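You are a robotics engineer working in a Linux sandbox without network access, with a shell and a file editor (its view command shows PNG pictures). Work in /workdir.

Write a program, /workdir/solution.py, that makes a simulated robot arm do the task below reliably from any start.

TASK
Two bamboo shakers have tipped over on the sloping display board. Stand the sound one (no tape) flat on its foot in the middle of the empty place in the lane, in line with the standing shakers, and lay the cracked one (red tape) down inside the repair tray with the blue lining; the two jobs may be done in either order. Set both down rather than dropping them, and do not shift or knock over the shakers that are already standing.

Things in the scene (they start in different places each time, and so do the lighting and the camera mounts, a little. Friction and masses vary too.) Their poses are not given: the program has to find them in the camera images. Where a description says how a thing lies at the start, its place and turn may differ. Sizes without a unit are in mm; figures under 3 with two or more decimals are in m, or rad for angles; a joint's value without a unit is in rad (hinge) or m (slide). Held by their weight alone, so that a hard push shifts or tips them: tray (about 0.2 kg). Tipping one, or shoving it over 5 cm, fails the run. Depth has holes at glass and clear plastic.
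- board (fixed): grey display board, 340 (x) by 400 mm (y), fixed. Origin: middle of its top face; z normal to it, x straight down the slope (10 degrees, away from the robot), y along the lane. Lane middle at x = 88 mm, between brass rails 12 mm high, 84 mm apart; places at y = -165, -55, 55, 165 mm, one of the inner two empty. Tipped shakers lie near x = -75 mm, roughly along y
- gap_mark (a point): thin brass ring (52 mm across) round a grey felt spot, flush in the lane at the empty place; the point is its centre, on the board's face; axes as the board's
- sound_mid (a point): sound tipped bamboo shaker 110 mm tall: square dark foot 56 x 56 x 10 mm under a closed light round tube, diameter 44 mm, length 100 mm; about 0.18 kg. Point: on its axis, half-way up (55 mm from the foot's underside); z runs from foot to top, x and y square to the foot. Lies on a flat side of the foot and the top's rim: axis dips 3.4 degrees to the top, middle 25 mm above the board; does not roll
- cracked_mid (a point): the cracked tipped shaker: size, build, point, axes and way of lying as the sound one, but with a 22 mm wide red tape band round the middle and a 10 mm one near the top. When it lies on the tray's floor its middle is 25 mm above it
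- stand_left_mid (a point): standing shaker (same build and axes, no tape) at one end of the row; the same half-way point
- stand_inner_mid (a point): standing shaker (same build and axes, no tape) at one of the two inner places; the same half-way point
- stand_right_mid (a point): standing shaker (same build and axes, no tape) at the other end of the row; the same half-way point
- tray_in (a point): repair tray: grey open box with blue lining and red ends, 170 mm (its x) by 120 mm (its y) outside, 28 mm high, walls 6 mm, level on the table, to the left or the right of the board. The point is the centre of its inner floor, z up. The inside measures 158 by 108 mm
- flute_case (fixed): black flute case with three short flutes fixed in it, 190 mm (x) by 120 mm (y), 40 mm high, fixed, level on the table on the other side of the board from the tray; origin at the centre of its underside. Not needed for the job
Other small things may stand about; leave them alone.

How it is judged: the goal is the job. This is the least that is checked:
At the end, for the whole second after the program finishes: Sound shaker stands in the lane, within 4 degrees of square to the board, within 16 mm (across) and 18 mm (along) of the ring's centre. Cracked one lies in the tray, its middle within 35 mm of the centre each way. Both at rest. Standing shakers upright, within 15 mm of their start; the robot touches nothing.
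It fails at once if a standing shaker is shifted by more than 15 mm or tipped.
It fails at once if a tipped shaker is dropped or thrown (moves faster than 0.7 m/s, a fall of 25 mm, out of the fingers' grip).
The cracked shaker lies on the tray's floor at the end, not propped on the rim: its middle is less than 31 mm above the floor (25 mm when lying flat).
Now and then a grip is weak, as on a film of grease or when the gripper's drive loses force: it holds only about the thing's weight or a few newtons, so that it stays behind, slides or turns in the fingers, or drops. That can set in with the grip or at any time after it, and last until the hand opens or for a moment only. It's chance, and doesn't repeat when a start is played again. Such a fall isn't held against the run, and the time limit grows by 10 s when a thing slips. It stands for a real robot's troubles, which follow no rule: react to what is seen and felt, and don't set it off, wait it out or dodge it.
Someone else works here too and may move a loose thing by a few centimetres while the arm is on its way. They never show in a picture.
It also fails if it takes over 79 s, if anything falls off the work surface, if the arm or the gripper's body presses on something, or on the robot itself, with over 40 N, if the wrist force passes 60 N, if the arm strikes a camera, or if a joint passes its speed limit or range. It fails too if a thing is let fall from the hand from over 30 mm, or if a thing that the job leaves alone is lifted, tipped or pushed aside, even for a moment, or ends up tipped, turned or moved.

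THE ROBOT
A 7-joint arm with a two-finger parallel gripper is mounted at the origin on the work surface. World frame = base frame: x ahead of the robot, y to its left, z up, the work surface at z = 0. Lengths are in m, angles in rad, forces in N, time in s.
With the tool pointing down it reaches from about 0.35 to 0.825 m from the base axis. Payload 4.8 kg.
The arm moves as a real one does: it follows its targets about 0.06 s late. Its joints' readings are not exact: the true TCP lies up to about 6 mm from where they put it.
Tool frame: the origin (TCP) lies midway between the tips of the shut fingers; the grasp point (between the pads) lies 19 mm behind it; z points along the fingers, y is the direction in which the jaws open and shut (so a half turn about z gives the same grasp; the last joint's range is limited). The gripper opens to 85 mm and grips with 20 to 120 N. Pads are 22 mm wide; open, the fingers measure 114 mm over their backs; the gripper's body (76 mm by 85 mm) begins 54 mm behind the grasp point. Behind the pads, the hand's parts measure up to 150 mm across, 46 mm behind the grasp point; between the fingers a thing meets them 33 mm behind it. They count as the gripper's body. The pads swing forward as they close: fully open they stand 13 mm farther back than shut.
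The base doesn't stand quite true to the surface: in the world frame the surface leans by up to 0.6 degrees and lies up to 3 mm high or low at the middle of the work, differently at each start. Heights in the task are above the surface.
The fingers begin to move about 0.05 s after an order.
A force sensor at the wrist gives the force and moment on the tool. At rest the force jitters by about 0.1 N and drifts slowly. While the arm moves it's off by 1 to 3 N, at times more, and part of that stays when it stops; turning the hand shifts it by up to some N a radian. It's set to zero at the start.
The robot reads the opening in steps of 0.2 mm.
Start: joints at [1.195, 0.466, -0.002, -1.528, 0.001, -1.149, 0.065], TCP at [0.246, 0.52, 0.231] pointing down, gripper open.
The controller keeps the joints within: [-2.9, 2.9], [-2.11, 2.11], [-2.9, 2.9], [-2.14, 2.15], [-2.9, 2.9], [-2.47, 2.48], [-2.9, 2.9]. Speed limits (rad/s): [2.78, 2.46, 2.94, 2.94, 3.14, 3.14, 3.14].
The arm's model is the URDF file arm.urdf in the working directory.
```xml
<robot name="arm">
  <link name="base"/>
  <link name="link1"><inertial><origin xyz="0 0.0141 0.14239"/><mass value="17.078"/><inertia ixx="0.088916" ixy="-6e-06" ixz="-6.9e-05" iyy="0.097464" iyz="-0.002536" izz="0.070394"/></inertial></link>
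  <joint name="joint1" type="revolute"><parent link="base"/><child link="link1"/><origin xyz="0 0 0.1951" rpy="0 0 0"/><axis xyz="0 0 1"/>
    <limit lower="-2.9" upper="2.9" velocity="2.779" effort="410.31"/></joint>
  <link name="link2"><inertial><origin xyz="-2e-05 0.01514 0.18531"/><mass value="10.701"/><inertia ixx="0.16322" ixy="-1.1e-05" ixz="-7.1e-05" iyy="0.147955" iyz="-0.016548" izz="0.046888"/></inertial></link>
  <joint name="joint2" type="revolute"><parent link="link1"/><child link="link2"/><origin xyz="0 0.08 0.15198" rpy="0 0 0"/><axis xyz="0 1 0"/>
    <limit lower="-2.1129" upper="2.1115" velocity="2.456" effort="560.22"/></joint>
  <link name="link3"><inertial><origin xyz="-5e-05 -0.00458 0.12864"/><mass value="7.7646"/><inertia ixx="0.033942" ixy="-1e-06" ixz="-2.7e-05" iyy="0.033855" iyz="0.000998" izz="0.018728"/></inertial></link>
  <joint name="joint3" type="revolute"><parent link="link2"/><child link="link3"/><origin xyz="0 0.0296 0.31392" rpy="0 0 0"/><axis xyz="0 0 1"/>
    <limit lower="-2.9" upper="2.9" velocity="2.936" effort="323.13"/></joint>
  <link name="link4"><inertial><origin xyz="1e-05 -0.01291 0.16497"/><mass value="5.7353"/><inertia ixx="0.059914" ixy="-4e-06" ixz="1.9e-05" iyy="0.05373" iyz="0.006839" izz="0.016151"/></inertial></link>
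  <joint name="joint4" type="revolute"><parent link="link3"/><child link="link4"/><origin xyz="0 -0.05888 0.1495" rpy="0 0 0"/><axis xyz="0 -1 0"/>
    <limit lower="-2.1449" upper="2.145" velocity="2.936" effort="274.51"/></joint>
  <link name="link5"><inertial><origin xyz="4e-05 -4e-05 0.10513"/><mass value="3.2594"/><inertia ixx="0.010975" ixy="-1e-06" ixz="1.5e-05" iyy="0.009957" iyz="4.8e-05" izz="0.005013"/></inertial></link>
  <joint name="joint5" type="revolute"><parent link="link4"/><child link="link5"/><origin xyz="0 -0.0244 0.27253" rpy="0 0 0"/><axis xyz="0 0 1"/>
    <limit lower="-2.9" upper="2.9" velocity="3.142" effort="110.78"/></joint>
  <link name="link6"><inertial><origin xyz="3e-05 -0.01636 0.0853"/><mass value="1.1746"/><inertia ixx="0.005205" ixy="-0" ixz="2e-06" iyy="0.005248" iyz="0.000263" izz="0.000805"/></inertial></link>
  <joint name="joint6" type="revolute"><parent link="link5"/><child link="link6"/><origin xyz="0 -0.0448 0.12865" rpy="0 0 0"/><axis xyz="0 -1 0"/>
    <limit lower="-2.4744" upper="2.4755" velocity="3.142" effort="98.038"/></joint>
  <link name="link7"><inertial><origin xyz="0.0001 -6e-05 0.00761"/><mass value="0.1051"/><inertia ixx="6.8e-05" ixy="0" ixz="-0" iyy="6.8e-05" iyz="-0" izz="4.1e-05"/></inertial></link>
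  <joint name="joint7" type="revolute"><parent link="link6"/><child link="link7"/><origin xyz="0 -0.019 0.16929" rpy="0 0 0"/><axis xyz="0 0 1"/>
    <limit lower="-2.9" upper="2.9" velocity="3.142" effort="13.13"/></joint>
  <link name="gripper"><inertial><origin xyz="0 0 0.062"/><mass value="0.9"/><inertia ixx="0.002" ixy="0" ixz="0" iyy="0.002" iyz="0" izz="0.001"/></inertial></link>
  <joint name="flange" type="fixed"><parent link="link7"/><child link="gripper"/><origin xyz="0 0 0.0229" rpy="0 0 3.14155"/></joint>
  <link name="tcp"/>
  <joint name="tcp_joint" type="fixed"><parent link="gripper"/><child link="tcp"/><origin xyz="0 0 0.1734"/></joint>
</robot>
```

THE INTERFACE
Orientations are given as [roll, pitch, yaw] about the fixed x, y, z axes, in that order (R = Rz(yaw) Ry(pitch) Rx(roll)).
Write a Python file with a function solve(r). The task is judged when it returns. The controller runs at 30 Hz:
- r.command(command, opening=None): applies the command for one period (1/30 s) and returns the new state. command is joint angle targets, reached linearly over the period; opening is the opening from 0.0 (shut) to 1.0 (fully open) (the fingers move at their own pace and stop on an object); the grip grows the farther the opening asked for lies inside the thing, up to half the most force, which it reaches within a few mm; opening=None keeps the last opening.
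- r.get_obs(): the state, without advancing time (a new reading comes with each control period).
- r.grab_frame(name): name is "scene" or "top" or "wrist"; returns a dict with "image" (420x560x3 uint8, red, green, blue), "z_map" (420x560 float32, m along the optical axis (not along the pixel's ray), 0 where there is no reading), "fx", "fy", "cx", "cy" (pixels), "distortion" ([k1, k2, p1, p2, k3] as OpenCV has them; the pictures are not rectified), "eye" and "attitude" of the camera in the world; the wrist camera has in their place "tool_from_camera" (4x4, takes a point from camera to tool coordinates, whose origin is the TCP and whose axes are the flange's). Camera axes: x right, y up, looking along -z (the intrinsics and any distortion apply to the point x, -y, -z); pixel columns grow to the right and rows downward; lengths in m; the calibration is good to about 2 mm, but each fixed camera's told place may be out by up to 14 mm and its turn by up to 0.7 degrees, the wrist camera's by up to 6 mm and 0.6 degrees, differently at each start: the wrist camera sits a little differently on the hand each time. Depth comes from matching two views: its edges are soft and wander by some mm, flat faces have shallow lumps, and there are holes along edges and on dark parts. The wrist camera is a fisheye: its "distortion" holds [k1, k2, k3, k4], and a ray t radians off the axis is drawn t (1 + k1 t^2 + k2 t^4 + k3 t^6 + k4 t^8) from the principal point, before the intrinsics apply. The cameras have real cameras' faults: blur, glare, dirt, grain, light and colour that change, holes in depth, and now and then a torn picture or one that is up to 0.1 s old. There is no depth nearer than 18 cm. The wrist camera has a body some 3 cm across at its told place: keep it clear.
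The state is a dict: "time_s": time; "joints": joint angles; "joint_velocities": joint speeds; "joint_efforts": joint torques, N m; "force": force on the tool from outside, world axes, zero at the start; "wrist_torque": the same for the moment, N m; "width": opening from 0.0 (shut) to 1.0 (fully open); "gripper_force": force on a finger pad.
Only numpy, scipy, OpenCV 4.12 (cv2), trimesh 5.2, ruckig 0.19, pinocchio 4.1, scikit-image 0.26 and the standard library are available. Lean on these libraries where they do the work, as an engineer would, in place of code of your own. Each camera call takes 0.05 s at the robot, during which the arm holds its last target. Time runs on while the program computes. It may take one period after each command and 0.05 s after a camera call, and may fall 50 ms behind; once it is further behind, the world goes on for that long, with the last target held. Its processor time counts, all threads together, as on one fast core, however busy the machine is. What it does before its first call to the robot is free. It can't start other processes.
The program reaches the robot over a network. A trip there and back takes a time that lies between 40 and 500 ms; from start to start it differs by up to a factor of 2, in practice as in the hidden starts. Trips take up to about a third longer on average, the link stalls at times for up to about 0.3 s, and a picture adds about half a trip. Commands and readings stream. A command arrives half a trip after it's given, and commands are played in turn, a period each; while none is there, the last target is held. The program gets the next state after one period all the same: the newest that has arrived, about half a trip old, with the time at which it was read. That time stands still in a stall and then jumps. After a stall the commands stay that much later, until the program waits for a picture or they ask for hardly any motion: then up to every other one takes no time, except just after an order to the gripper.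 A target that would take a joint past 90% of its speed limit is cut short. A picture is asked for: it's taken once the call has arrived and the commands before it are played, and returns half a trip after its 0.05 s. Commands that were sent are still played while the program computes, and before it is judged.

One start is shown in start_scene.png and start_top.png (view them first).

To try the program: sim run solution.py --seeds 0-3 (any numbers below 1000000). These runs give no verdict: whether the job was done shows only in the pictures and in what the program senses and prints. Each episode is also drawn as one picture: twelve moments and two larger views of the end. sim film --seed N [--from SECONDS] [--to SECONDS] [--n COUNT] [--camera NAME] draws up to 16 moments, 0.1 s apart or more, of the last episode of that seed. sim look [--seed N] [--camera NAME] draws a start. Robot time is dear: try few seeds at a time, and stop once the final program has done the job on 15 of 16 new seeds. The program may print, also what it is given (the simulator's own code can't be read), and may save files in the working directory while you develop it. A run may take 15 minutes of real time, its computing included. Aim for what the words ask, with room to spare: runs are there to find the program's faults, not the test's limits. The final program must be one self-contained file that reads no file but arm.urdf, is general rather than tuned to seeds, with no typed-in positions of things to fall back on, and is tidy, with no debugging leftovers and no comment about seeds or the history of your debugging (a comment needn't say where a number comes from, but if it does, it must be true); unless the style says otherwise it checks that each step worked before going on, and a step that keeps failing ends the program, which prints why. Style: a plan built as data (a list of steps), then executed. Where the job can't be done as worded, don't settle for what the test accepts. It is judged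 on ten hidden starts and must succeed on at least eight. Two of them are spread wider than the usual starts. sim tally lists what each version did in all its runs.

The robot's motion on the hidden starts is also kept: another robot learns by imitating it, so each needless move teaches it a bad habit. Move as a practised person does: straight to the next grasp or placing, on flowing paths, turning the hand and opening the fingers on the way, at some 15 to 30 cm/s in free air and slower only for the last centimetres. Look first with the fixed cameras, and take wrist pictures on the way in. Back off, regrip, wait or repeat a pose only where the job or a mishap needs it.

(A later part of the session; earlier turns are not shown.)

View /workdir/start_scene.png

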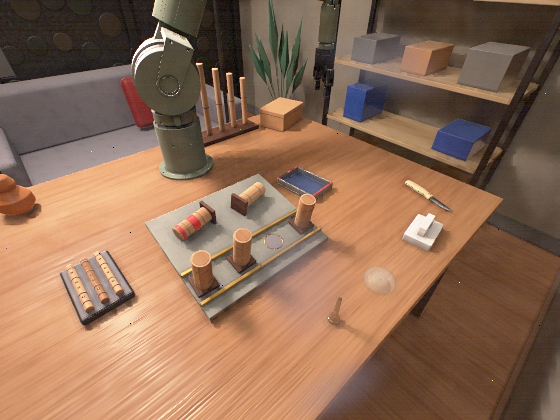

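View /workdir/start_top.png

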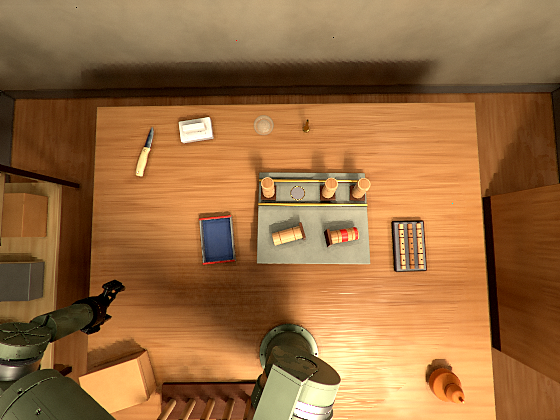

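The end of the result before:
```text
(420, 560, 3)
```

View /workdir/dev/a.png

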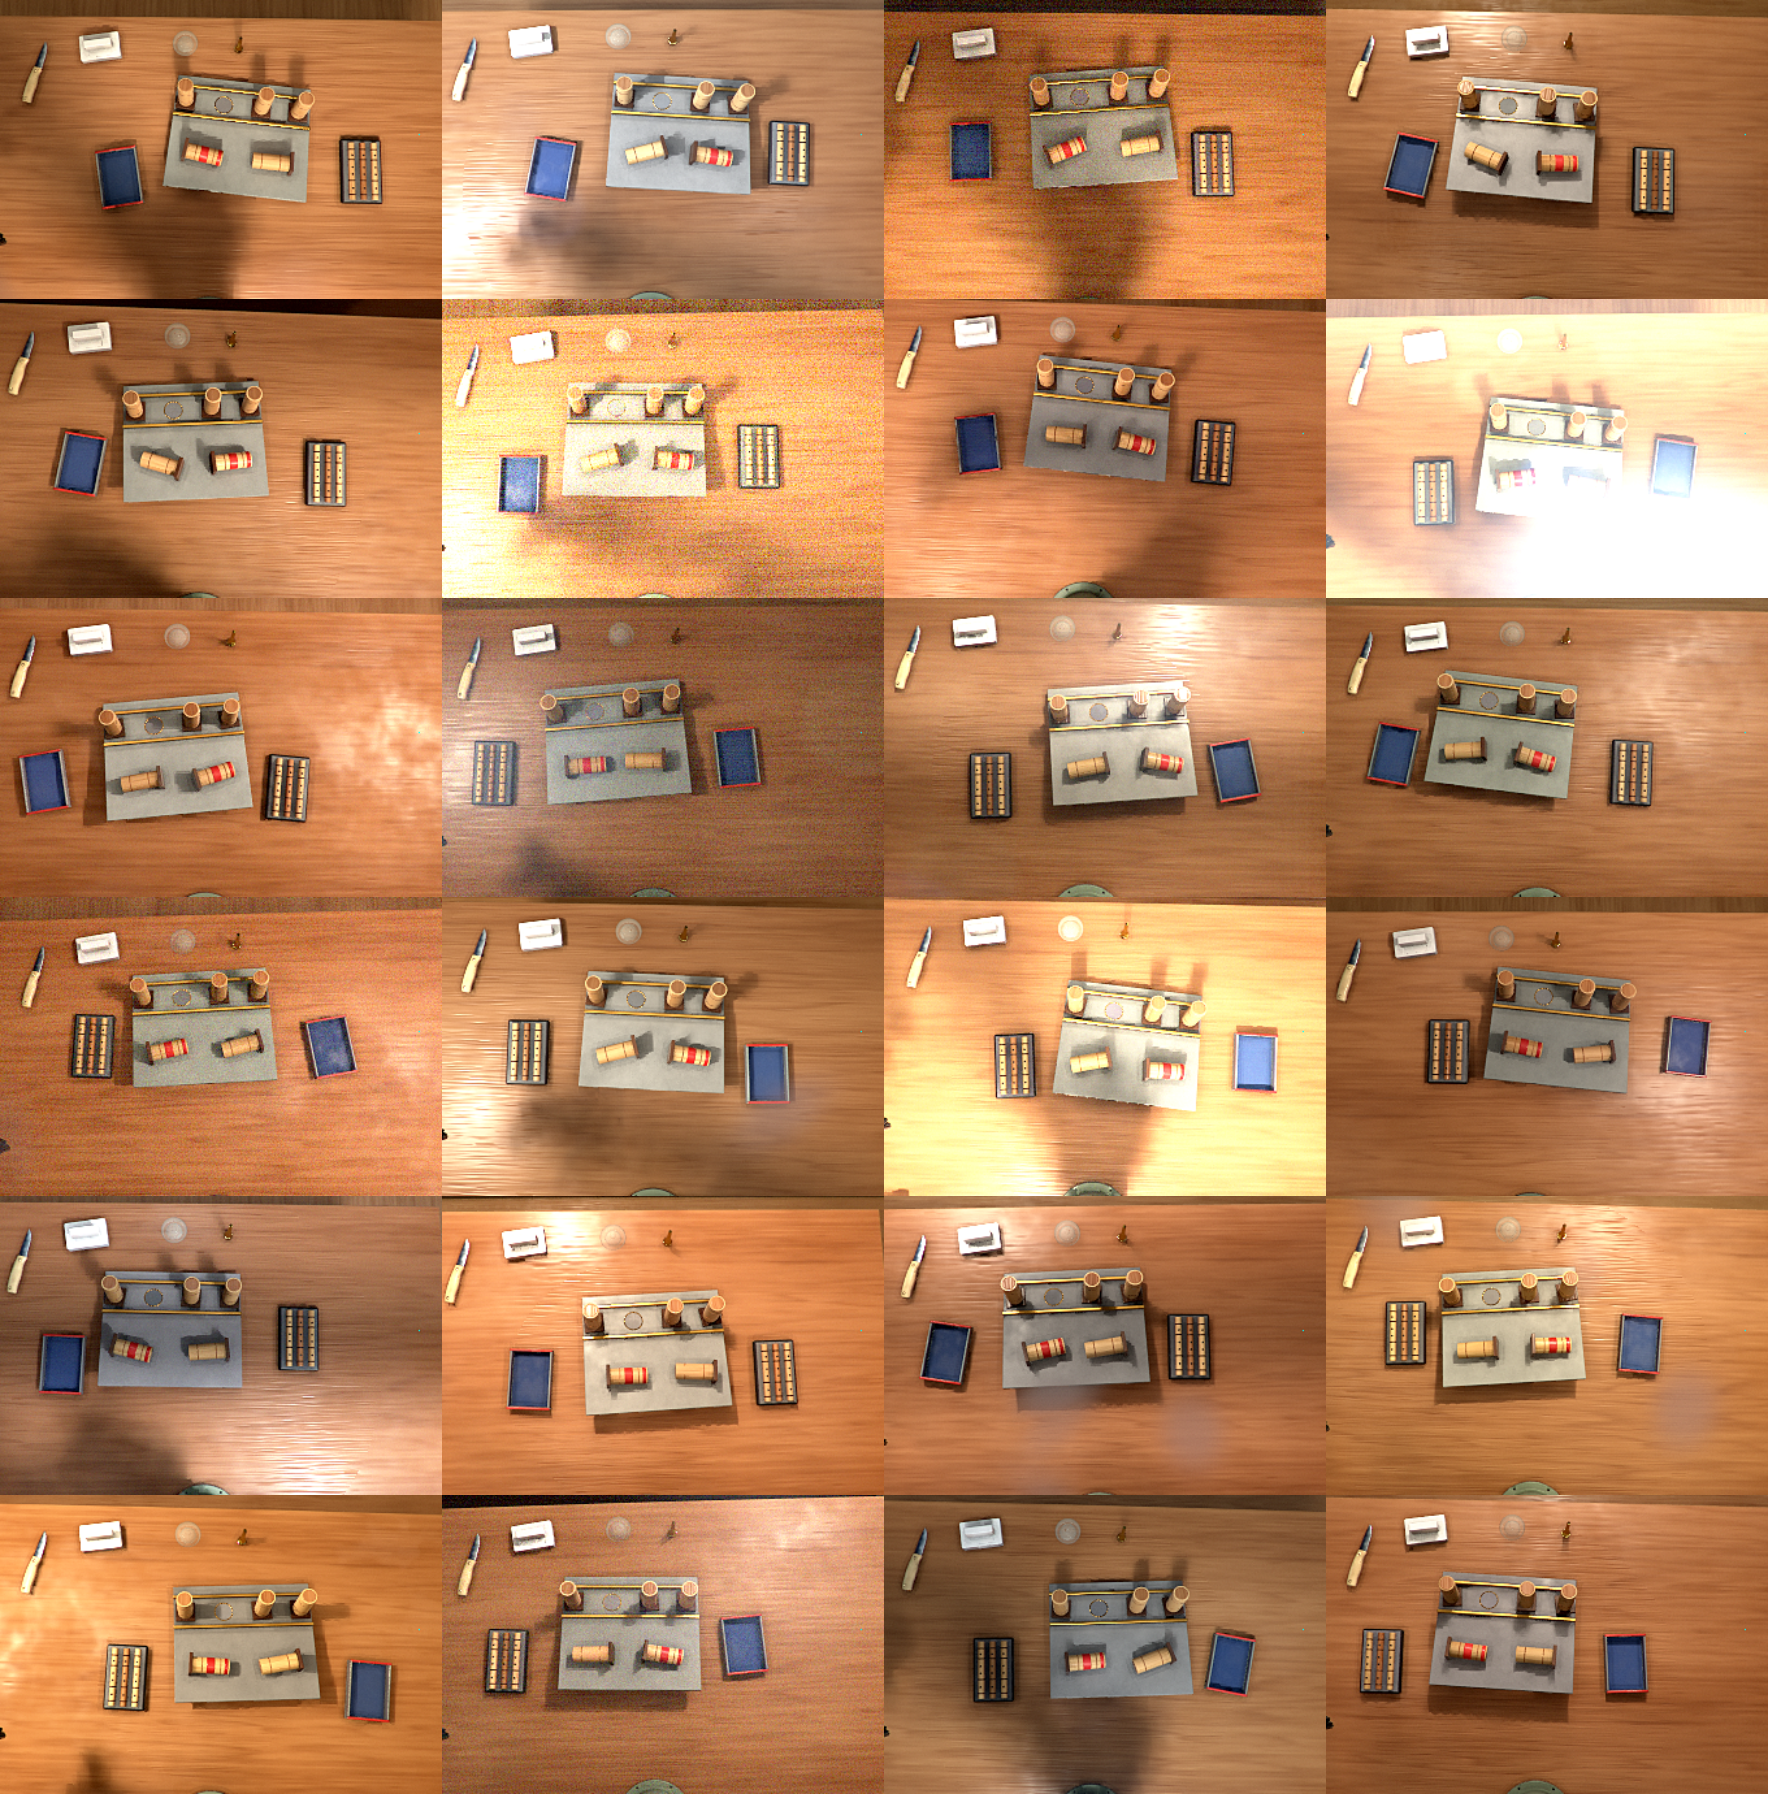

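```bash
cd /workdir; cat > dev/kin.py <<'E'
import numpy as np, pinocchio as pin
from scipy.spatial.transform import Rotation as Rot
m=pin.buildModelFromUrdf('arm.urdf'); d=m.createData(); fid=m.getFrameId('tcp')
def fk(q):
    pin.framesForwardKinematics(m,d,q); return d.oMf[fid].homogeneous.copy()
F=[0,1,3,4,5,6]
def ik(T,q):
    q=q.copy()
    for i in range(100):
        C=fk(q); e=np.r_[T[:3,3]-C[:3,3],pin.log3(T[:3,:3]@C[:3,:3].T)]
        if np.abs(e).max()<1e-5: break
        J=pin.computeFrameJacobian(m,d,q,fid,pin.LOCAL_WORLD_ALIGNED)[:,F]
        s=np.linalg.solve(J.T@J+1e-5*np.eye(6),J.T@e); q[F]+=s*min(1,.3/np.abs(s).max())
    return q
def pose(p,z,x):
    T=np.eye(4); z=np.array(z,float);x=np.array(x,float); z/=np.linalg.norm(z); x-=z*(x@z); x/=np.linalg.norm(x)
    T[:3,:3]=np.c_[x,np.cross(z,x),z]; T[:3,3]=p+z*.013; return T
q0=np.array([1.195,.466,0,-1.528,0,-1.149,.065])
if __name__=='__main__':
  np.set_printoptions(precision=2,suppress=True)
  print(fk(q0))
  for x in (.58,.61,.65,.70):
    for a in (40,45,50,55):
        t=np.radians(a+10); print('place',x,a,ik(pose([x,.05,.127],[np.cos(t),0,-np.sin(t)],[0,0,1]),q0),ik(pose([x-.04,.05,.16],[np.cos(t),0,-np.sin(t)],[0,0,1]),q0)[3].round(2))
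  B=Rot.from_euler('y',10,degrees=True).as_matrix()
  for x in (.42,.48):
   for y in (-.12,.18):
    for yaw in (-30,0,30):
        t=np.radians(50);R=B@Rot.from_euler('z',yaw,degrees=True).as_matrix()
        print('grasp',x,y,yaw,ik(pose([x,y,.09],R@[0,-np.sin(t),-np.cos(t)],R@[0,1,0]),q0))
E
python dev/kin.py
```

```text
[[ 0.43  0.9  -0.    0.25]
 [ 0.9  -0.43 -0.    0.52]
 [-0.    0.   -1.    0.23]
 [ 0.    0.    0.    1.  ]]
place 0.58 40 [-0.11  0.43  0.   -2.28 -3.4  -0.27  3.31] -2.35
place 0.58 45 [-0.07  0.41  0.   -2.13  2.36 -0.02 -2.41] -2.25
place 0.58 50 [ 0.22  0.4   0.   -2.26 -0.56 -0.04  0.76] -2.35
place 0.58 55 [ 0.18  0.43  0.   -2.15 -0.53 -0.15  0.69] -2.22
place 0.61 40 [ 0.18  0.47  0.   -2.11  0.73  0.18 -0.58] -2.26
place 0.61 45 [ 0.24  0.46  0.   -2.05  0.54  0.01 -0.34] -2.41
place 0.61 50 [ 0.22  0.45  0.   -2.18 -0.51 -0.05  0.71] -2.28
place 0.61 55 [ 0.18  0.47  0.   -2.05 -0.38 -0.2   0.54] -2.13
place 0.65 40 [ 0.13  0.51  0.   -1.98  1.08  0.09 -0.98] -2.06
place 0.65 45 [ 0.25  0.51  0.   -2.05 -0.03  0.03  0.23] -2.22
place 0.65 50 [-0.05  0.51  0.   -2.09 -2.4   0.04  2.36] -2.18
place 0.65 55 [ 0.17  0.53  0.   -1.93 -0.28 -0.26  0.42] -2.01
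place 0.7 40 [-0.05  0.57  0.   -1.88  2.36 -0.02 -2.4 ] -1.97
place 0.7 45 [ 0.2   0.58  0.   -2.02 -0.57  0.01  0.73] -2.12
place 0.7 50 [ 0.15  0.59  0.   -1.9  -0.52 -0.15  0.65] -1.99
place 0.7 55 [ 0.16  0.61  0.   -1.77 -0.2  -0.34  0.33] -1.86
grasp 0.42 -0.12 -30 [ 0.24  0.94  0.   -1.68 -0.57 -1.39 -0.51]
grasp 0.42 -0.12 0 [ 0.34  0.76  0.   -2.09 -0.91 -1.04 -0.52]
grasp 0.42 -0.12 30 [ 0.25  0.59  0.   -2.49 -1.65 -0.79 -0.3 ]
grasp 0.42 0.18 -30 [ 0.66  1.12  0.   -1.2  -0.23 -1.77 -0.39]
grasp 0.42 0.18 0 [ 0.82  0.95  0.   -1.54 -0.46 -1.45 -0.58]
grasp 0.42 0.18 30 [ 0.94  0.76  0.   -1.95 -0.76 -1.07 -0.63]
grasp 0.48 -0.12 -30 [ 0.21  1.02  0.   -1.48 -0.58 -1.49 -0.59]
grasp 0.48 -0.12 0 [ 0.31  0.82  0.   -1.92 -0.9  -1.1  -0.63]
grasp 0.48 -0.12 30 [ 0.22  0.63  0.   -2.35 -1.56 -0.78 -0.45]
grasp 0.48 0.18 -30 [ 0.61  1.22  0.   -0.97 -0.28 -1.88 -0.46]
grasp 0.48 0.18 0 [ 0.76  1.02  0.   -1.39 -0.5  -1.51 -0.66]
grasp 0.48 0.18 30 [ 0.85  0.81  0.   -1.84 -0.8  -1.09 -0.71]
```

```bash
cd /workdir; cat > dev/kin2.py <<'E'
import sys; sys.path.insert(0,'dev')
from kin import *
np.set_printoptions(precision=2,suppress=True,linewidth=200)
B=Rot.from_euler('y',10,degrees=True).as_matrix()
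def sweep(T):
    out=[]
    for sg in (1,-1):
        q=ik(T,q0)
        for q3 in np.arange(0,1.61,.1)*sg:
            q[2]=q3; q=ik(T,q)
            if abs(abs(q3)*10%4)<.01: out.append(q.copy())
    return sorted(out,key=lambda q:q[2])
t=np.radians(50)
for x,y,yaw in [(.44,-.1,25),(.44,-.1,10),(.47,.1,25)]:
    R=B@Rot.from_euler('z',yaw,degrees=True).as_matrix()
    print(x,y,yaw)
    for q in sweep(pose([x,y,.09],R@[0,-np.sin(t),-np.cos(t)],R@[0,1,0])): print('  ',q)
for x,y in [(.62,.05),(.53,.05),(.62,-.1)]:
    print('place',x,y)
    for q in sweep(pose([x,y,.13],B@[0,np.cos(t),-np.sin(t)],B@[0,1,0])): print('  ',q)
E
python dev/kin2.py
python - <<'E'
import pickle,glob,cv2,numpy as np
ims=[cv2.resize(np.clip(pickle.load(open(f,'rb'))['wrist']['image'][230:400,120:430,::-1]**.7*6,0,255).astype(np.uint8),None,fx=2.7,fy=2.7,interpolation=cv2.INTER_CUBIC) for f in sorted(glob.glob('dev/data/start*'))]
cv2.imwrite('dev/a.png',np.vstack([np.hstack(ims[:2]),np.hstack(ims[2:])]))
E
```

View /workdir/dev/a.png

```text
0.44 -0.1 25
   [ 1.07  1.95 -1.6  -1.87  1.49 -1.01 -2.74]
   [ 1.14  1.55 -1.2  -1.9   0.98 -0.58 -2.39]
   [ 1.05  1.14 -0.8  -2.1  -0.22 -0.32 -1.32]
   [ 0.69  0.78 -0.4  -2.27 -1.19 -0.57 -0.54]
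   [ 0.34  0.63  0.   -2.36 -1.39 -0.83 -0.42]
   [ 0.34  0.63 -0.   -2.36 -1.39 -0.83 -0.42]
   [ 0.    0.59  0.4  -2.46 -1.45 -1.04 -0.36]
   [-0.3   0.62  0.8  -2.54 -1.44 -1.25 -0.31]
   [-0.55  0.75  1.2  -2.61 -1.38 -1.52 -0.28]
   [-0.76  1.07  1.6  -2.65 -1.31 -1.96 -0.24]
0.44 -0.1 10
   [ 1.01  1.95 -1.6  -1.69  1.25 -1.12 -2.35]
   [ 1.07  1.59 -1.2  -1.74  0.74 -0.8  -1.99]
   [ 0.98  1.2  -0.8  -1.88 -0.04 -0.64 -1.33]
   [ 0.71  0.88 -0.4  -2.04 -0.73 -0.76 -0.77]
   [ 0.38  0.72  0.   -2.16 -1.03 -0.97 -0.53]
   [ 0.38  0.72 -0.   -2.16 -1.03 -0.97 -0.53]
   [ 0.05  0.67  0.4  -2.26 -1.17 -1.17 -0.4 ]
   [-0.26  0.7   0.8  -2.35 -1.22 -1.39 -0.3 ]
   [-0.53  0.86  1.2  -2.42 -1.23 -1.69 -0.21]
   [-0.73  1.23  1.6  -2.46 -1.23 -2.17 -0.11]
0.47 0.1 25
   [ 1.3   1.88 -1.6  -1.53  1.15 -1.22 -2.17]
   [ 1.35  1.55 -1.2  -1.57  0.67 -0.96 -1.85]
   [ 1.27  1.21 -0.8  -1.69  0.04 -0.82 -1.36]
   [ 1.05  0.93 -0.4  -1.84 -0.52 -0.88 -0.91]
   [ 0.74  0.76  0.   -1.96 -0.85 -1.04 -0.65]
   [ 0.74  0.76 -0.   -1.96 -0.85 -1.04 -0.65]
   [ 0.43  0.71  0.4  -2.08 -1.03 -1.22 -0.49]
   [ 0.12  0.74  0.8  -2.17 -1.13 -1.43 -0.36]
   [-0.14  0.89  1.2  -2.24 -1.19 -1.72 -0.24]
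   [-0.33  1.26  1.6  -2.29 -1.25 -2.2  -0.13]
place 0.62 0.05
   [ 0.12  1.6  -1.6  -0.98  2.01 -2.19 -2.23]
   [ 0.13  1.4  -1.2  -0.97  1.63 -1.96 -2.24]
   [ 0.08  1.21 -0.8  -1.01  1.27 -1.75 -2.18]
   [-0.04  1.03 -0.4  -1.09  0.94 -1.57 -2.09]
   [-0.22  0.9   0.   -1.2   0.65 -1.42 -1.96]
   [-0.22  0.9  -0.   -1.2   0.65 -1.42 -1.96]
   [-0.45  0.83  0.4  -1.34  0.39 -1.3  -1.8 ]
   [-0.7   0.83  0.8  -1.47  0.14 -1.22 -1.61]
   [-0.93  0.93  1.2  -1.6  -0.14 -1.19 -1.35]
   [-1.1   1.18  1.6  -1.7  -0.5  -1.3  -1.01]
place 0.53 0.05
   [ 0.2   1.62 -1.6  -1.26  1.89 -2.26 -2.47]
   [ 0.22  1.35 -1.2  -1.26  1.52 -1.95 -2.45]
   [ 0.14  1.1  -0.8  -1.31  1.2  -1.68 -2.36]
   [-0.03  0.9  -0.4  -1.39  0.9  -1.47 -2.23]
   [-0.26  0.76  0.   -1.5   0.65 -1.31 -2.08]
   [-0.26  0.76 -0.   -1.5   0.65 -1.31 -2.08]
   [-0.52  0.69  0.4  -1.63  0.44 -1.19 -1.91]
   [-0.8   0.69  0.8  -1.76  0.24 -1.09 -1.71]
   [-1.05  0.79  1.2  -1.87 -0.01 -1.05 -1.44]
   [-1.25  1.05  1.6  -1.97 -0.38 -1.13 -1.04]
place 0.62 -0.1
   [-0.17  1.6  -1.6  -0.77  1.96 -2.21 -2.33]
   [-0.15  1.45 -1.2  -0.76  1.58 -2.04 -2.31]
   [-0.18  1.29 -0.8  -0.8   1.21 -1.87 -2.25]
   [-0.27  1.13 -0.4  -0.88  0.87 -1.73 -2.16]
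   [-0.42  1.01  0.   -0.99  0.56 -1.6  -2.04]
   [-0.42  1.01 -0.   -0.99  0.56 -1.6  -2.04]
   [-0.62  0.93  0.4  -1.13  0.29 -1.5  -1.89]
   [-0.85  0.93  0.8  -1.27  0.04 -1.44 -1.71]
   [-1.06  1.02  1.2  -1.4  -0.23 -1.43 -1.48]
   [-1.21  1.24  1.6  -1.5  -0.53 -1.55 -1.2 ]
```

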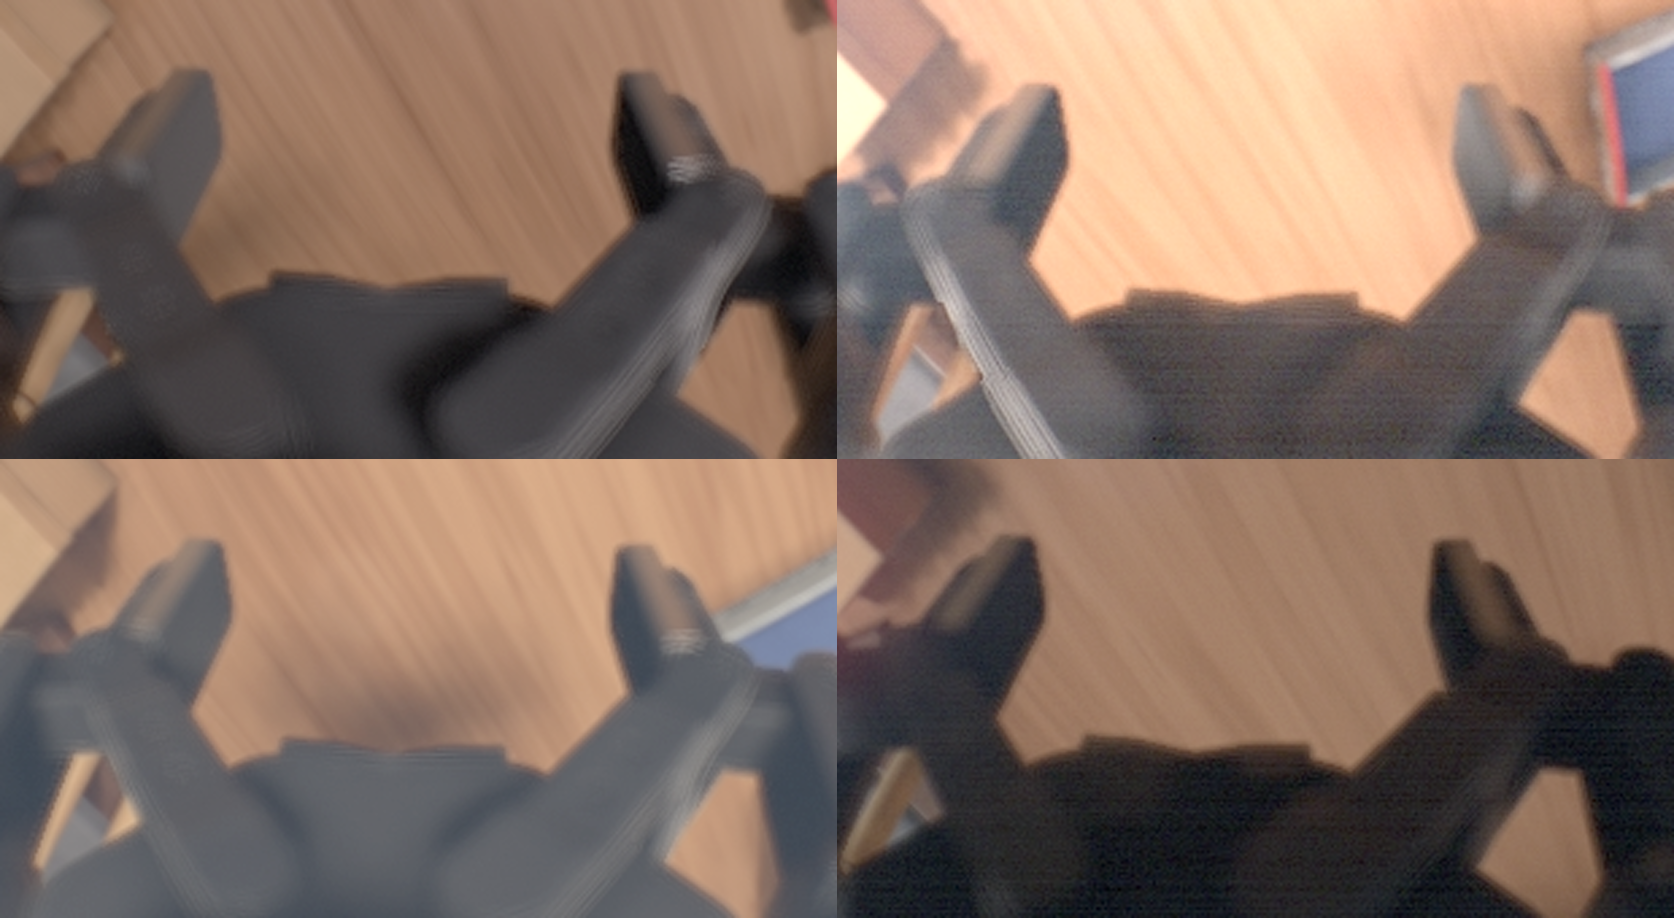

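```bash
cd /workdir; cat > dev/p_head.py <<'E'
"""Stand the sound shaker in the lane's empty place and lay the cracked one in the repair tray.

Things are kept in the board's frame. Every camera is registered to the board on its own, so the
errors of its mount drop out, and the wrist camera tells where the board is for the arm.
"""
import itertools
from collections import Counter, namedtuple

import cv2
import numpy as np
import pinocchio as pin
from scipy import ndimage
from scipy.optimize import least_squares
from scipy.signal.windows import hann
from scipy.spatial import cKDTree
from scipy.spatial.transform import Rotation

cv2.setNumThreads(1)

# Sizes from the task (m, rad).
SLOPE = np.radians(10)
BOARD_HALF = np.array([0.170, 0.200])
LANE_X, RAIL_OFFSET, RAIL_HEIGHT = 0.088, 0.045, 0.012
PLACES_Y = (-0.165, -0.055, 0.055, 0.165)
TIPPED_X = -0.075
RADIUS, HALF_LENGTH, FOOT_HALF, FOOT_HEIGHT = 0.022, 0.055, 0.028, 0.010
LYING_HEIGHT, LYING_DIP = 0.025, np.radians(3.4)
TRAY_HALF, TRAY_HEIGHT, TRAY_WALL = np.array([0.085, 0.060]), 0.028, 0.006
FULL_OPENING = 0.085

# Motion and sensing (m, rad, s, N).
PERIOD = 1 / 30
FAST, NEAR, CREEP = 0.28, 0.10, 0.012
TURN_RATE, JOINT_RATE = 1.3, 1.5
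BLEND_PERIODS = 13
SQUEEZE, RELEASE = 0.032, 0.062
TOUCH_FORCE, BUMP_FORCE = 4.0, 15.0
MAX_TRIES = 4

X, Y, Z = np.eye(3)


class Mishap(Exception):
    """A step did not work; the message says why."""


# ---------------------------------------------------------------------------------- geometry

def pose(position=(0, 0, 0), rotvec=(0, 0, 0)):
    T = np.eye(4)
    T[:3, :3] = pin.exp3(np.asarray(rotvec, float))
    T[:3, 3] = position
    return T


def pose_from_axes(position, z, x):
    """The pose whose z axis is z and whose x axis is as near to x as can be."""
    z = z / np.linalg.norm(z)
    x = x - z * (x @ z)
    x = x / np.linalg.norm(x)
    T = pose(position)
    T[:3, :3] = np.c_[x, np.cross(z, x), z]
    return T


def inverse(T):
    return np.linalg.inv(T)


def outward(T, points):
    return points @ T[:3, :3].T + T[:3, 3]


def inward(T, points):
    return (points - T[:3, 3]) @ T[:3, :3]


def shifted(T, offset):
    return pose(offset) @ T


def turn(A, B):
    """The rotation vector that takes A's attitude to B's."""
    return pin.log3(B[:3, :3] @ A[:3, :3].T)


def between(A, B, share):
    T = pose(rotvec=share * turn(A, B)) @ A
    T[:3, 3] = (1 - share) * A[:3, 3] + share * B[:3, 3]
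    return T


def flat(x, y, yaw):
    return pose((x, y, 0), yaw * Z)


def thinned(points, count):
    return points[np.linspace(0, len(points) - 1, min(count, len(points))).astype(int)]


def corner_distance(*excess):
    """Signed distance to a shape, from how far points lie beyond its bounds in each direction."""
    outside = np.sqrt(sum(np.maximum(e, 0) ** 2 for e in excess))
    return outside + np.minimum(np.maximum.reduce(excess), 0)


def box_distance(points, centre, half):
    return corner_distance(*(np.abs(points - centre) - half).T)


def shaker_distance(points):
    """Signed distance to a shaker, in its frame: origin half-way up, z from foot to top."""
    x, y, z = points.T
    tube = corner_distance(np.hypot(x, y) - RADIUS, np.abs(z) - HALF_LENGTH)
    foot = corner_distance(np.abs(x) - FOOT_HALF, np.abs(y) - FOOT_HALF,
                           np.abs(z + HALF_LENGTH - FOOT_HEIGHT / 2) - FOOT_HEIGHT / 2)
    return np.minimum(tube, foot)


def rim_offset(points):
    """Signed distance, seen from above, to the middle line of the tray's walls."""
    beyond = np.abs(points[..., :2]) - (TRAY_HALF - TRAY_WALL / 2)
    return np.maximum(beyond[..., 0], beyond[..., 1])


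def box_skin(low, high, step=0.014):
    """Points on the faces of a box."""
    axes = [np.linspace(a, b, int(np.ceil(abs(b - a) / step)) + 1) for a, b in zip(low, high)]
    grid = np.stack(np.meshgrid(*axes), -1).reshape(-1, 3)
    return grid[(np.isclose(grid, low) | np.isclose(grid, high)).any(1)]


def tube_skin(radius, heights, count=12):
    angles = np.linspace(0, 2 * np.pi, count, endpoint=False)
    return np.array([(radius * np.cos(a), radius * np.sin(a), h) for h in heights for a in angles])


LYING = pose((0, 0, LYING_HEIGHT), (np.pi / 2 + LYING_DIP) * Y) @ pose(rotvec=np.pi * Z)
STANDING = pose((0, 0, HALF_LENGTH))
UPSIDE_DOWN = pose((0, 0, HALF_LENGTH), np.pi * X)
QUARTER_TURNS = [pose(rotvec=k * np.pi / 2 * Z) for k in range(4)]
SHAKER_SKIN = np.vstack([
    tube_skin(RADIUS, np.linspace(-0.03, HALF_LENGTH, 6), 8),
    box_skin((-FOOT_HALF, -FOOT_HALF, -HALF_LENGTH), (FOOT_HALF, FOOT_HALF, FOOT_HEIGHT - HALF_LENGTH), 0.02)])
E
cat > dev/p_cam.py <<'E'


# ---------------------------------------------------------------------------------- cameras

class Picture:
    """One frame as a point cloud. The pose says where the camera is in the frame in use."""

    RAYS = {}

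    def __init__(self, name, frame, camera_pose):
        self.image, self.pose = frame["image"], camera_pose
        self.lens = cv2.fisheye if name == "wrist" else cv2
        self.matrix = np.array([[frame["fx"], 0, frame["cx"]], [0, frame["fy"], frame["cy"]], [0, 0, 1]])
        self.distortion = np.array(frame["distortion"], float)
        stride = 3 if name == "wrist" else 1
        depth = frame["z_map"][::stride, ::stride]
        if name not in self.RAYS:
            self.RAYS[name] = self.rays(depth.shape, stride)
        seen = np.flatnonzero((depth > 0) & (depth < 1.4))
        points = outward(camera_pose, self.RAYS[name][seen] * depth.reshape(-1, 1)[seen])
        x, y, z = points.T
        in_reach = (x > 0.17) & (x < 0.9) & (np.abs(y) < 0.7) & (z > -0.05) & (z < 0.3)
        self.points = points[in_reach]
        self.colours = self.image[::stride, ::stride].reshape(-1, 3)[seen[in_reach]].astype(float)

    def rays(self, shape, stride):
        """Each pixel's ray at unit depth, undistorted on a coarse grid and interpolated."""
        coarse = (shape[1] // 4, shape[0] // 4)
        u, v = (((np.arange(c) + 0.5) * n / c - 0.5) * stride for c, n in zip(coarse, shape[::-1]))
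        pixels = np.stack(np.meshgrid(u, v), -1).reshape(-1, 1, 2)
        plane = self.lens.undistortPoints(pixels, self.matrix, self.distortion)
        plane = cv2.resize(plane.reshape(coarse[1], coarse[0], 2), shape[::-1]).reshape(-1, 2)
        return np.c_[plane[:, 0], -plane[:, 1], -np.ones(len(plane))]

    def into(self, T):
        """Re-express the picture in the frame T."""
        self.points, self.pose = inward(T, self.points), inverse(T) @ self.pose
        return self

    def pixels(self, points):
        ahead = (inward(self.pose, points) * (1, -1, -1)).reshape(-1, 1, 3)
        return self.lens.projectPoints(ahead, np.zeros(3), np.zeros(3), self.matrix, self.distortion)[0][:, 0]

    def colour_at(self, points):
        pixels = self.pixels(points).astype(np.float32)[None]
        return cv2.remap(self.image, pixels, None, cv2.INTER_LINEAR, borderMode=cv2.BORDER_REPLICATE)[0].astype(float)


def robust_fit(residuals, start, scale=0.003):
    return least_squares(residuals, start, loss="cauchy", f_scale=scale, x_scale="jac",
                         ftol=2e-3, xtol=1e-4, max_nfev=20)


def fit_plane(points, bands):
    """The frame of the plane near z = 0 that most points lie on; bands narrow the search."""
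    points = thinned(points, 3000)
    design = np.c_[points[:, :2], np.ones(len(points))]
    counts, edges = np.histogram(points[:, 2], np.arange(-0.042, 0.043, 0.004))
    plane = np.array([0, 0, edges[np.argmax(ndimage.uniform_filter1d(counts, 3))] + 0.002])
    for band in bands:
        on = np.abs(design @ plane - points[:, 2]) < band
        if on.sum() < 100:
            raise Mishap("too little of a flat face is in the picture")
        plane = np.linalg.lstsq(design[on], points[on, 2], rcond=None)[0]
    return pose_from_axes(plane[2] * Z, np.array([-plane[0], -plane[1], 1]), X)


def clusters(points, cell, least):
    """Index sets of the points that hang together seen from above, largest first."""
    if len(points) < least:
        return []
    cells = ((points[:, :2] - points[:, :2].min(0)) / cell).astype(int)
    grid = np.zeros(cells.max(0) + 1, bool)
    grid[tuple(cells.T)] = True
    labels = ndimage.label(grid, np.ones((3, 3)))[0][tuple(cells.T)]
    counts = np.bincount(labels)
    return [np.flatnonzero(labels == k) for k in np.argsort(-counts) if counts[k] >= least]


def outline(points):
    """Centre, sides and yaw of the rectangle round the points, with its x side nearest to x."""
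    centre, sides, degrees = cv2.minAreaRect(points[:, :2].astype(np.float32))
    quarters = round(degrees / 90)
    return np.array(centre), np.array(sides[::-1] if quarters % 2 else sides), np.radians(degrees - 90 * quarters)


def find_board(points, table):
    """The board's pose: the largest patch that slopes as it does, and its outline."""
    raised = inward(table, points)
    raised = raised[(raised[:, 2] > 0.014) & (raised[:, 2] < 0.13)]
    votes = []
    for yaw in np.radians(np.arange(-40, 41, 4)):
        tilt = flat(0, 0, yaw) @ pose(rotvec=SLOPE * Y)
        counts, edges = np.histogram(raised @ tilt[:3, 2], np.arange(0, 0.3, 0.006))
        votes.append((counts.max(), tilt @ pose((edges[counts.argmax()] + 0.003) * Z)))
    face = max(votes, key=lambda vote: vote[0])[1]
    face = face @ fit_plane(inward(face, raised), (0.008, 0.006))
    on = inward(face, raised)
    on = on[np.abs(on[:, 2]) < 0.007]
    on = on[cKDTree(on).query_ball_point(on, 0.012, return_length=True) > 14]
    for patch in clusters(on, 0.005, 2000)[:1]:
        centre, sides, yaw = outline(on[patch])
        if np.all(np.abs(sides - 2 * BOARD_HALF) < 0.04):
            return table @ face @ flat(*centre, yaw)
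    raise Mishap("the board is not in the picture")


def register_board(picture, guess, standing):
    """The board's pose from its face and the shakers that stand at the given places."""
    points = inward(guess, picture.points)
    points = points[np.all(np.abs(points[:, :2]) < BOARD_HALF + 0.03, axis=1)]
    face = fit_plane(points[np.all(np.abs(points[:, :2]) < BOARD_HALF - 0.025, axis=1)], (0.010, 0.006, 0.004))
    points, board = inward(face, points), guess @ face
    points = points[(points[:, 2] > 0.06) & (points[:, 2] < 0.12) & (np.abs(points[:, 0] - LANE_X) < 0.06)]
    gaps, nearest = cKDTree(standing).query(points[:, :2])
    seen = [thinned(points[(nearest == k) & (gaps < 0.055)], 120) for k in range(len(standing))]
    seen = [(part, place) for part, place in zip(seen, standing) if len(part) >= 30]
    if len(seen) < 2:
        raise Mishap("too few of the standing shakers are in the picture")
    points = np.vstack([part for part, _ in seen])
    places = np.vstack([np.tile([*place, HALF_LENGTH], (len(part), 1)) for part, place in seen])
    away = points - inward(board, picture.pose[:3, 3])
    start = np.median(points - places + 0.6 * RADIUS * away / np.linalg.norm(away, axis=1)[:, None], axis=0)
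    fit = robust_fit(lambda p: shaker_distance(inward(flat(*p), points) - places), [start[0], start[1], 0])
    if np.median(np.abs(fit.fun)) > 0.005:
        raise Mishap("the standing shakers do not match the picture")
    return board @ flat(*fit.x)
E
cat > dev/t1.py <<'E'
import pickle,glob,time
exec(open('dev/p_head.py').read()+open('dev/p_cam.py').read())
np.set_printoptions(precision=1,suppress=True,linewidth=200)
def fixed(n,f):
    T=pose(f['eye']);T[:3,:3]=Rotation.from_euler('xyz',f['attitude']).as_matrix();return Picture(n,f,T)
def ortho(p,h=0):
    x,y=np.meshgrid(np.arange(.19,-.19,-.001),np.arange(.22,-.22,-.001),indexing='ij')
    px=p.pixels(np.c_[x.ravel(),y.ravel(),0*x.ravel()+h]).astype(np.float32).reshape(*x.shape,2)
    im=cv2.remap(p.image,px,None,cv2.INTER_CUBIC)[:,:,::-1].copy()
    cv2.rectangle(im,(20,20),(420,360),(0,255,0));
    for yy in PLACES_Y: cv2.circle(im,(int(220-yy*1000),102),26,(255,0,0))
    for xx in (60,144): cv2.line(im,(0,xx),(40,xx),(0,0,255))
    return im
if __name__=='__main__':
  rows=[]
  for f in sorted(glob.glob('dev/data/start*')):
    d=pickle.load(open(f,'rb')); t=time.process_time()
    top=fixed('top',d['top']); sc=fixed('scene',d['scene']); t1=time.process_time()
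    table=fit_plane(top.points,(.015,.008)); b=find_board(top.points,table); t2=time.process_time()
    st=np.array([[LANE_X,y] for y in (-.165,-.055,.165)])
    b2=register_board(top,b,st); b3=register_board(sc,b2,st); t3=time.process_time()
    print(np.array([t1-t,t2-t1,t3-t2])*1e3)
    for B in (b,b2,b3): print('  ',B[:3,3]*1e3,Rotation.from_matrix(B[:3,:3]).as_euler('xyz',degrees=True))
    print('  table',(inverse(table)@b2)[:3,3]*1e3)
    rows.append(np.vstack([ortho(fixed('top',d['top']).into(b)),ortho(top.into(b2)),ortho(sc.into(b3))]))
  cv2.imwrite('dev/a.png',np.hstack(rows))
E
python dev/t1.py
```

View /workdir/dev/a.png

```text
[109.4  76.1  49.8]
   [546.5  38.   56.9] [-0.3  9.3  0.7]
   [550.8  34.8  56.6] [-0.4  9.1  1.1]
   [544.9  48.2  42.9] [0.  8.9 1.6]
  table [551.1  34.6  52.3]
[48.  64.5 48.8]
   [564.4 -50.1  59.1] [-0.  10.1 -4.3]
   [565.6 -50.2  59. ] [ 0.3 10.  -4.2]
   [553.9 -53.6  68.2] [ 0.7 10.4 -3.7]
  table [565.4 -49.8  52.5]
[35.5 76.8 48.7]
   [487.3 -92.   62.5] [ 0.6  9.7 -7.1]
   [489.3 -94.6  62.2] [ 0.4  9.3 -6.6]
   [471.9 -86.   47.8] [ 0.9 10.  -6.4]
  table [489.5 -94.1  52.3]
[35.5 64.1 61.2]
   [559.   -9.6  45.8] [ 0.7 10.6  7.8]
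   [568.1 -10.   44.6] [ 0.5 10.4  6.5]
   [580.6 -32.   48.3] [ 0.3 10.2  6.5]
  table [567.5  -9.6  52.1]
```

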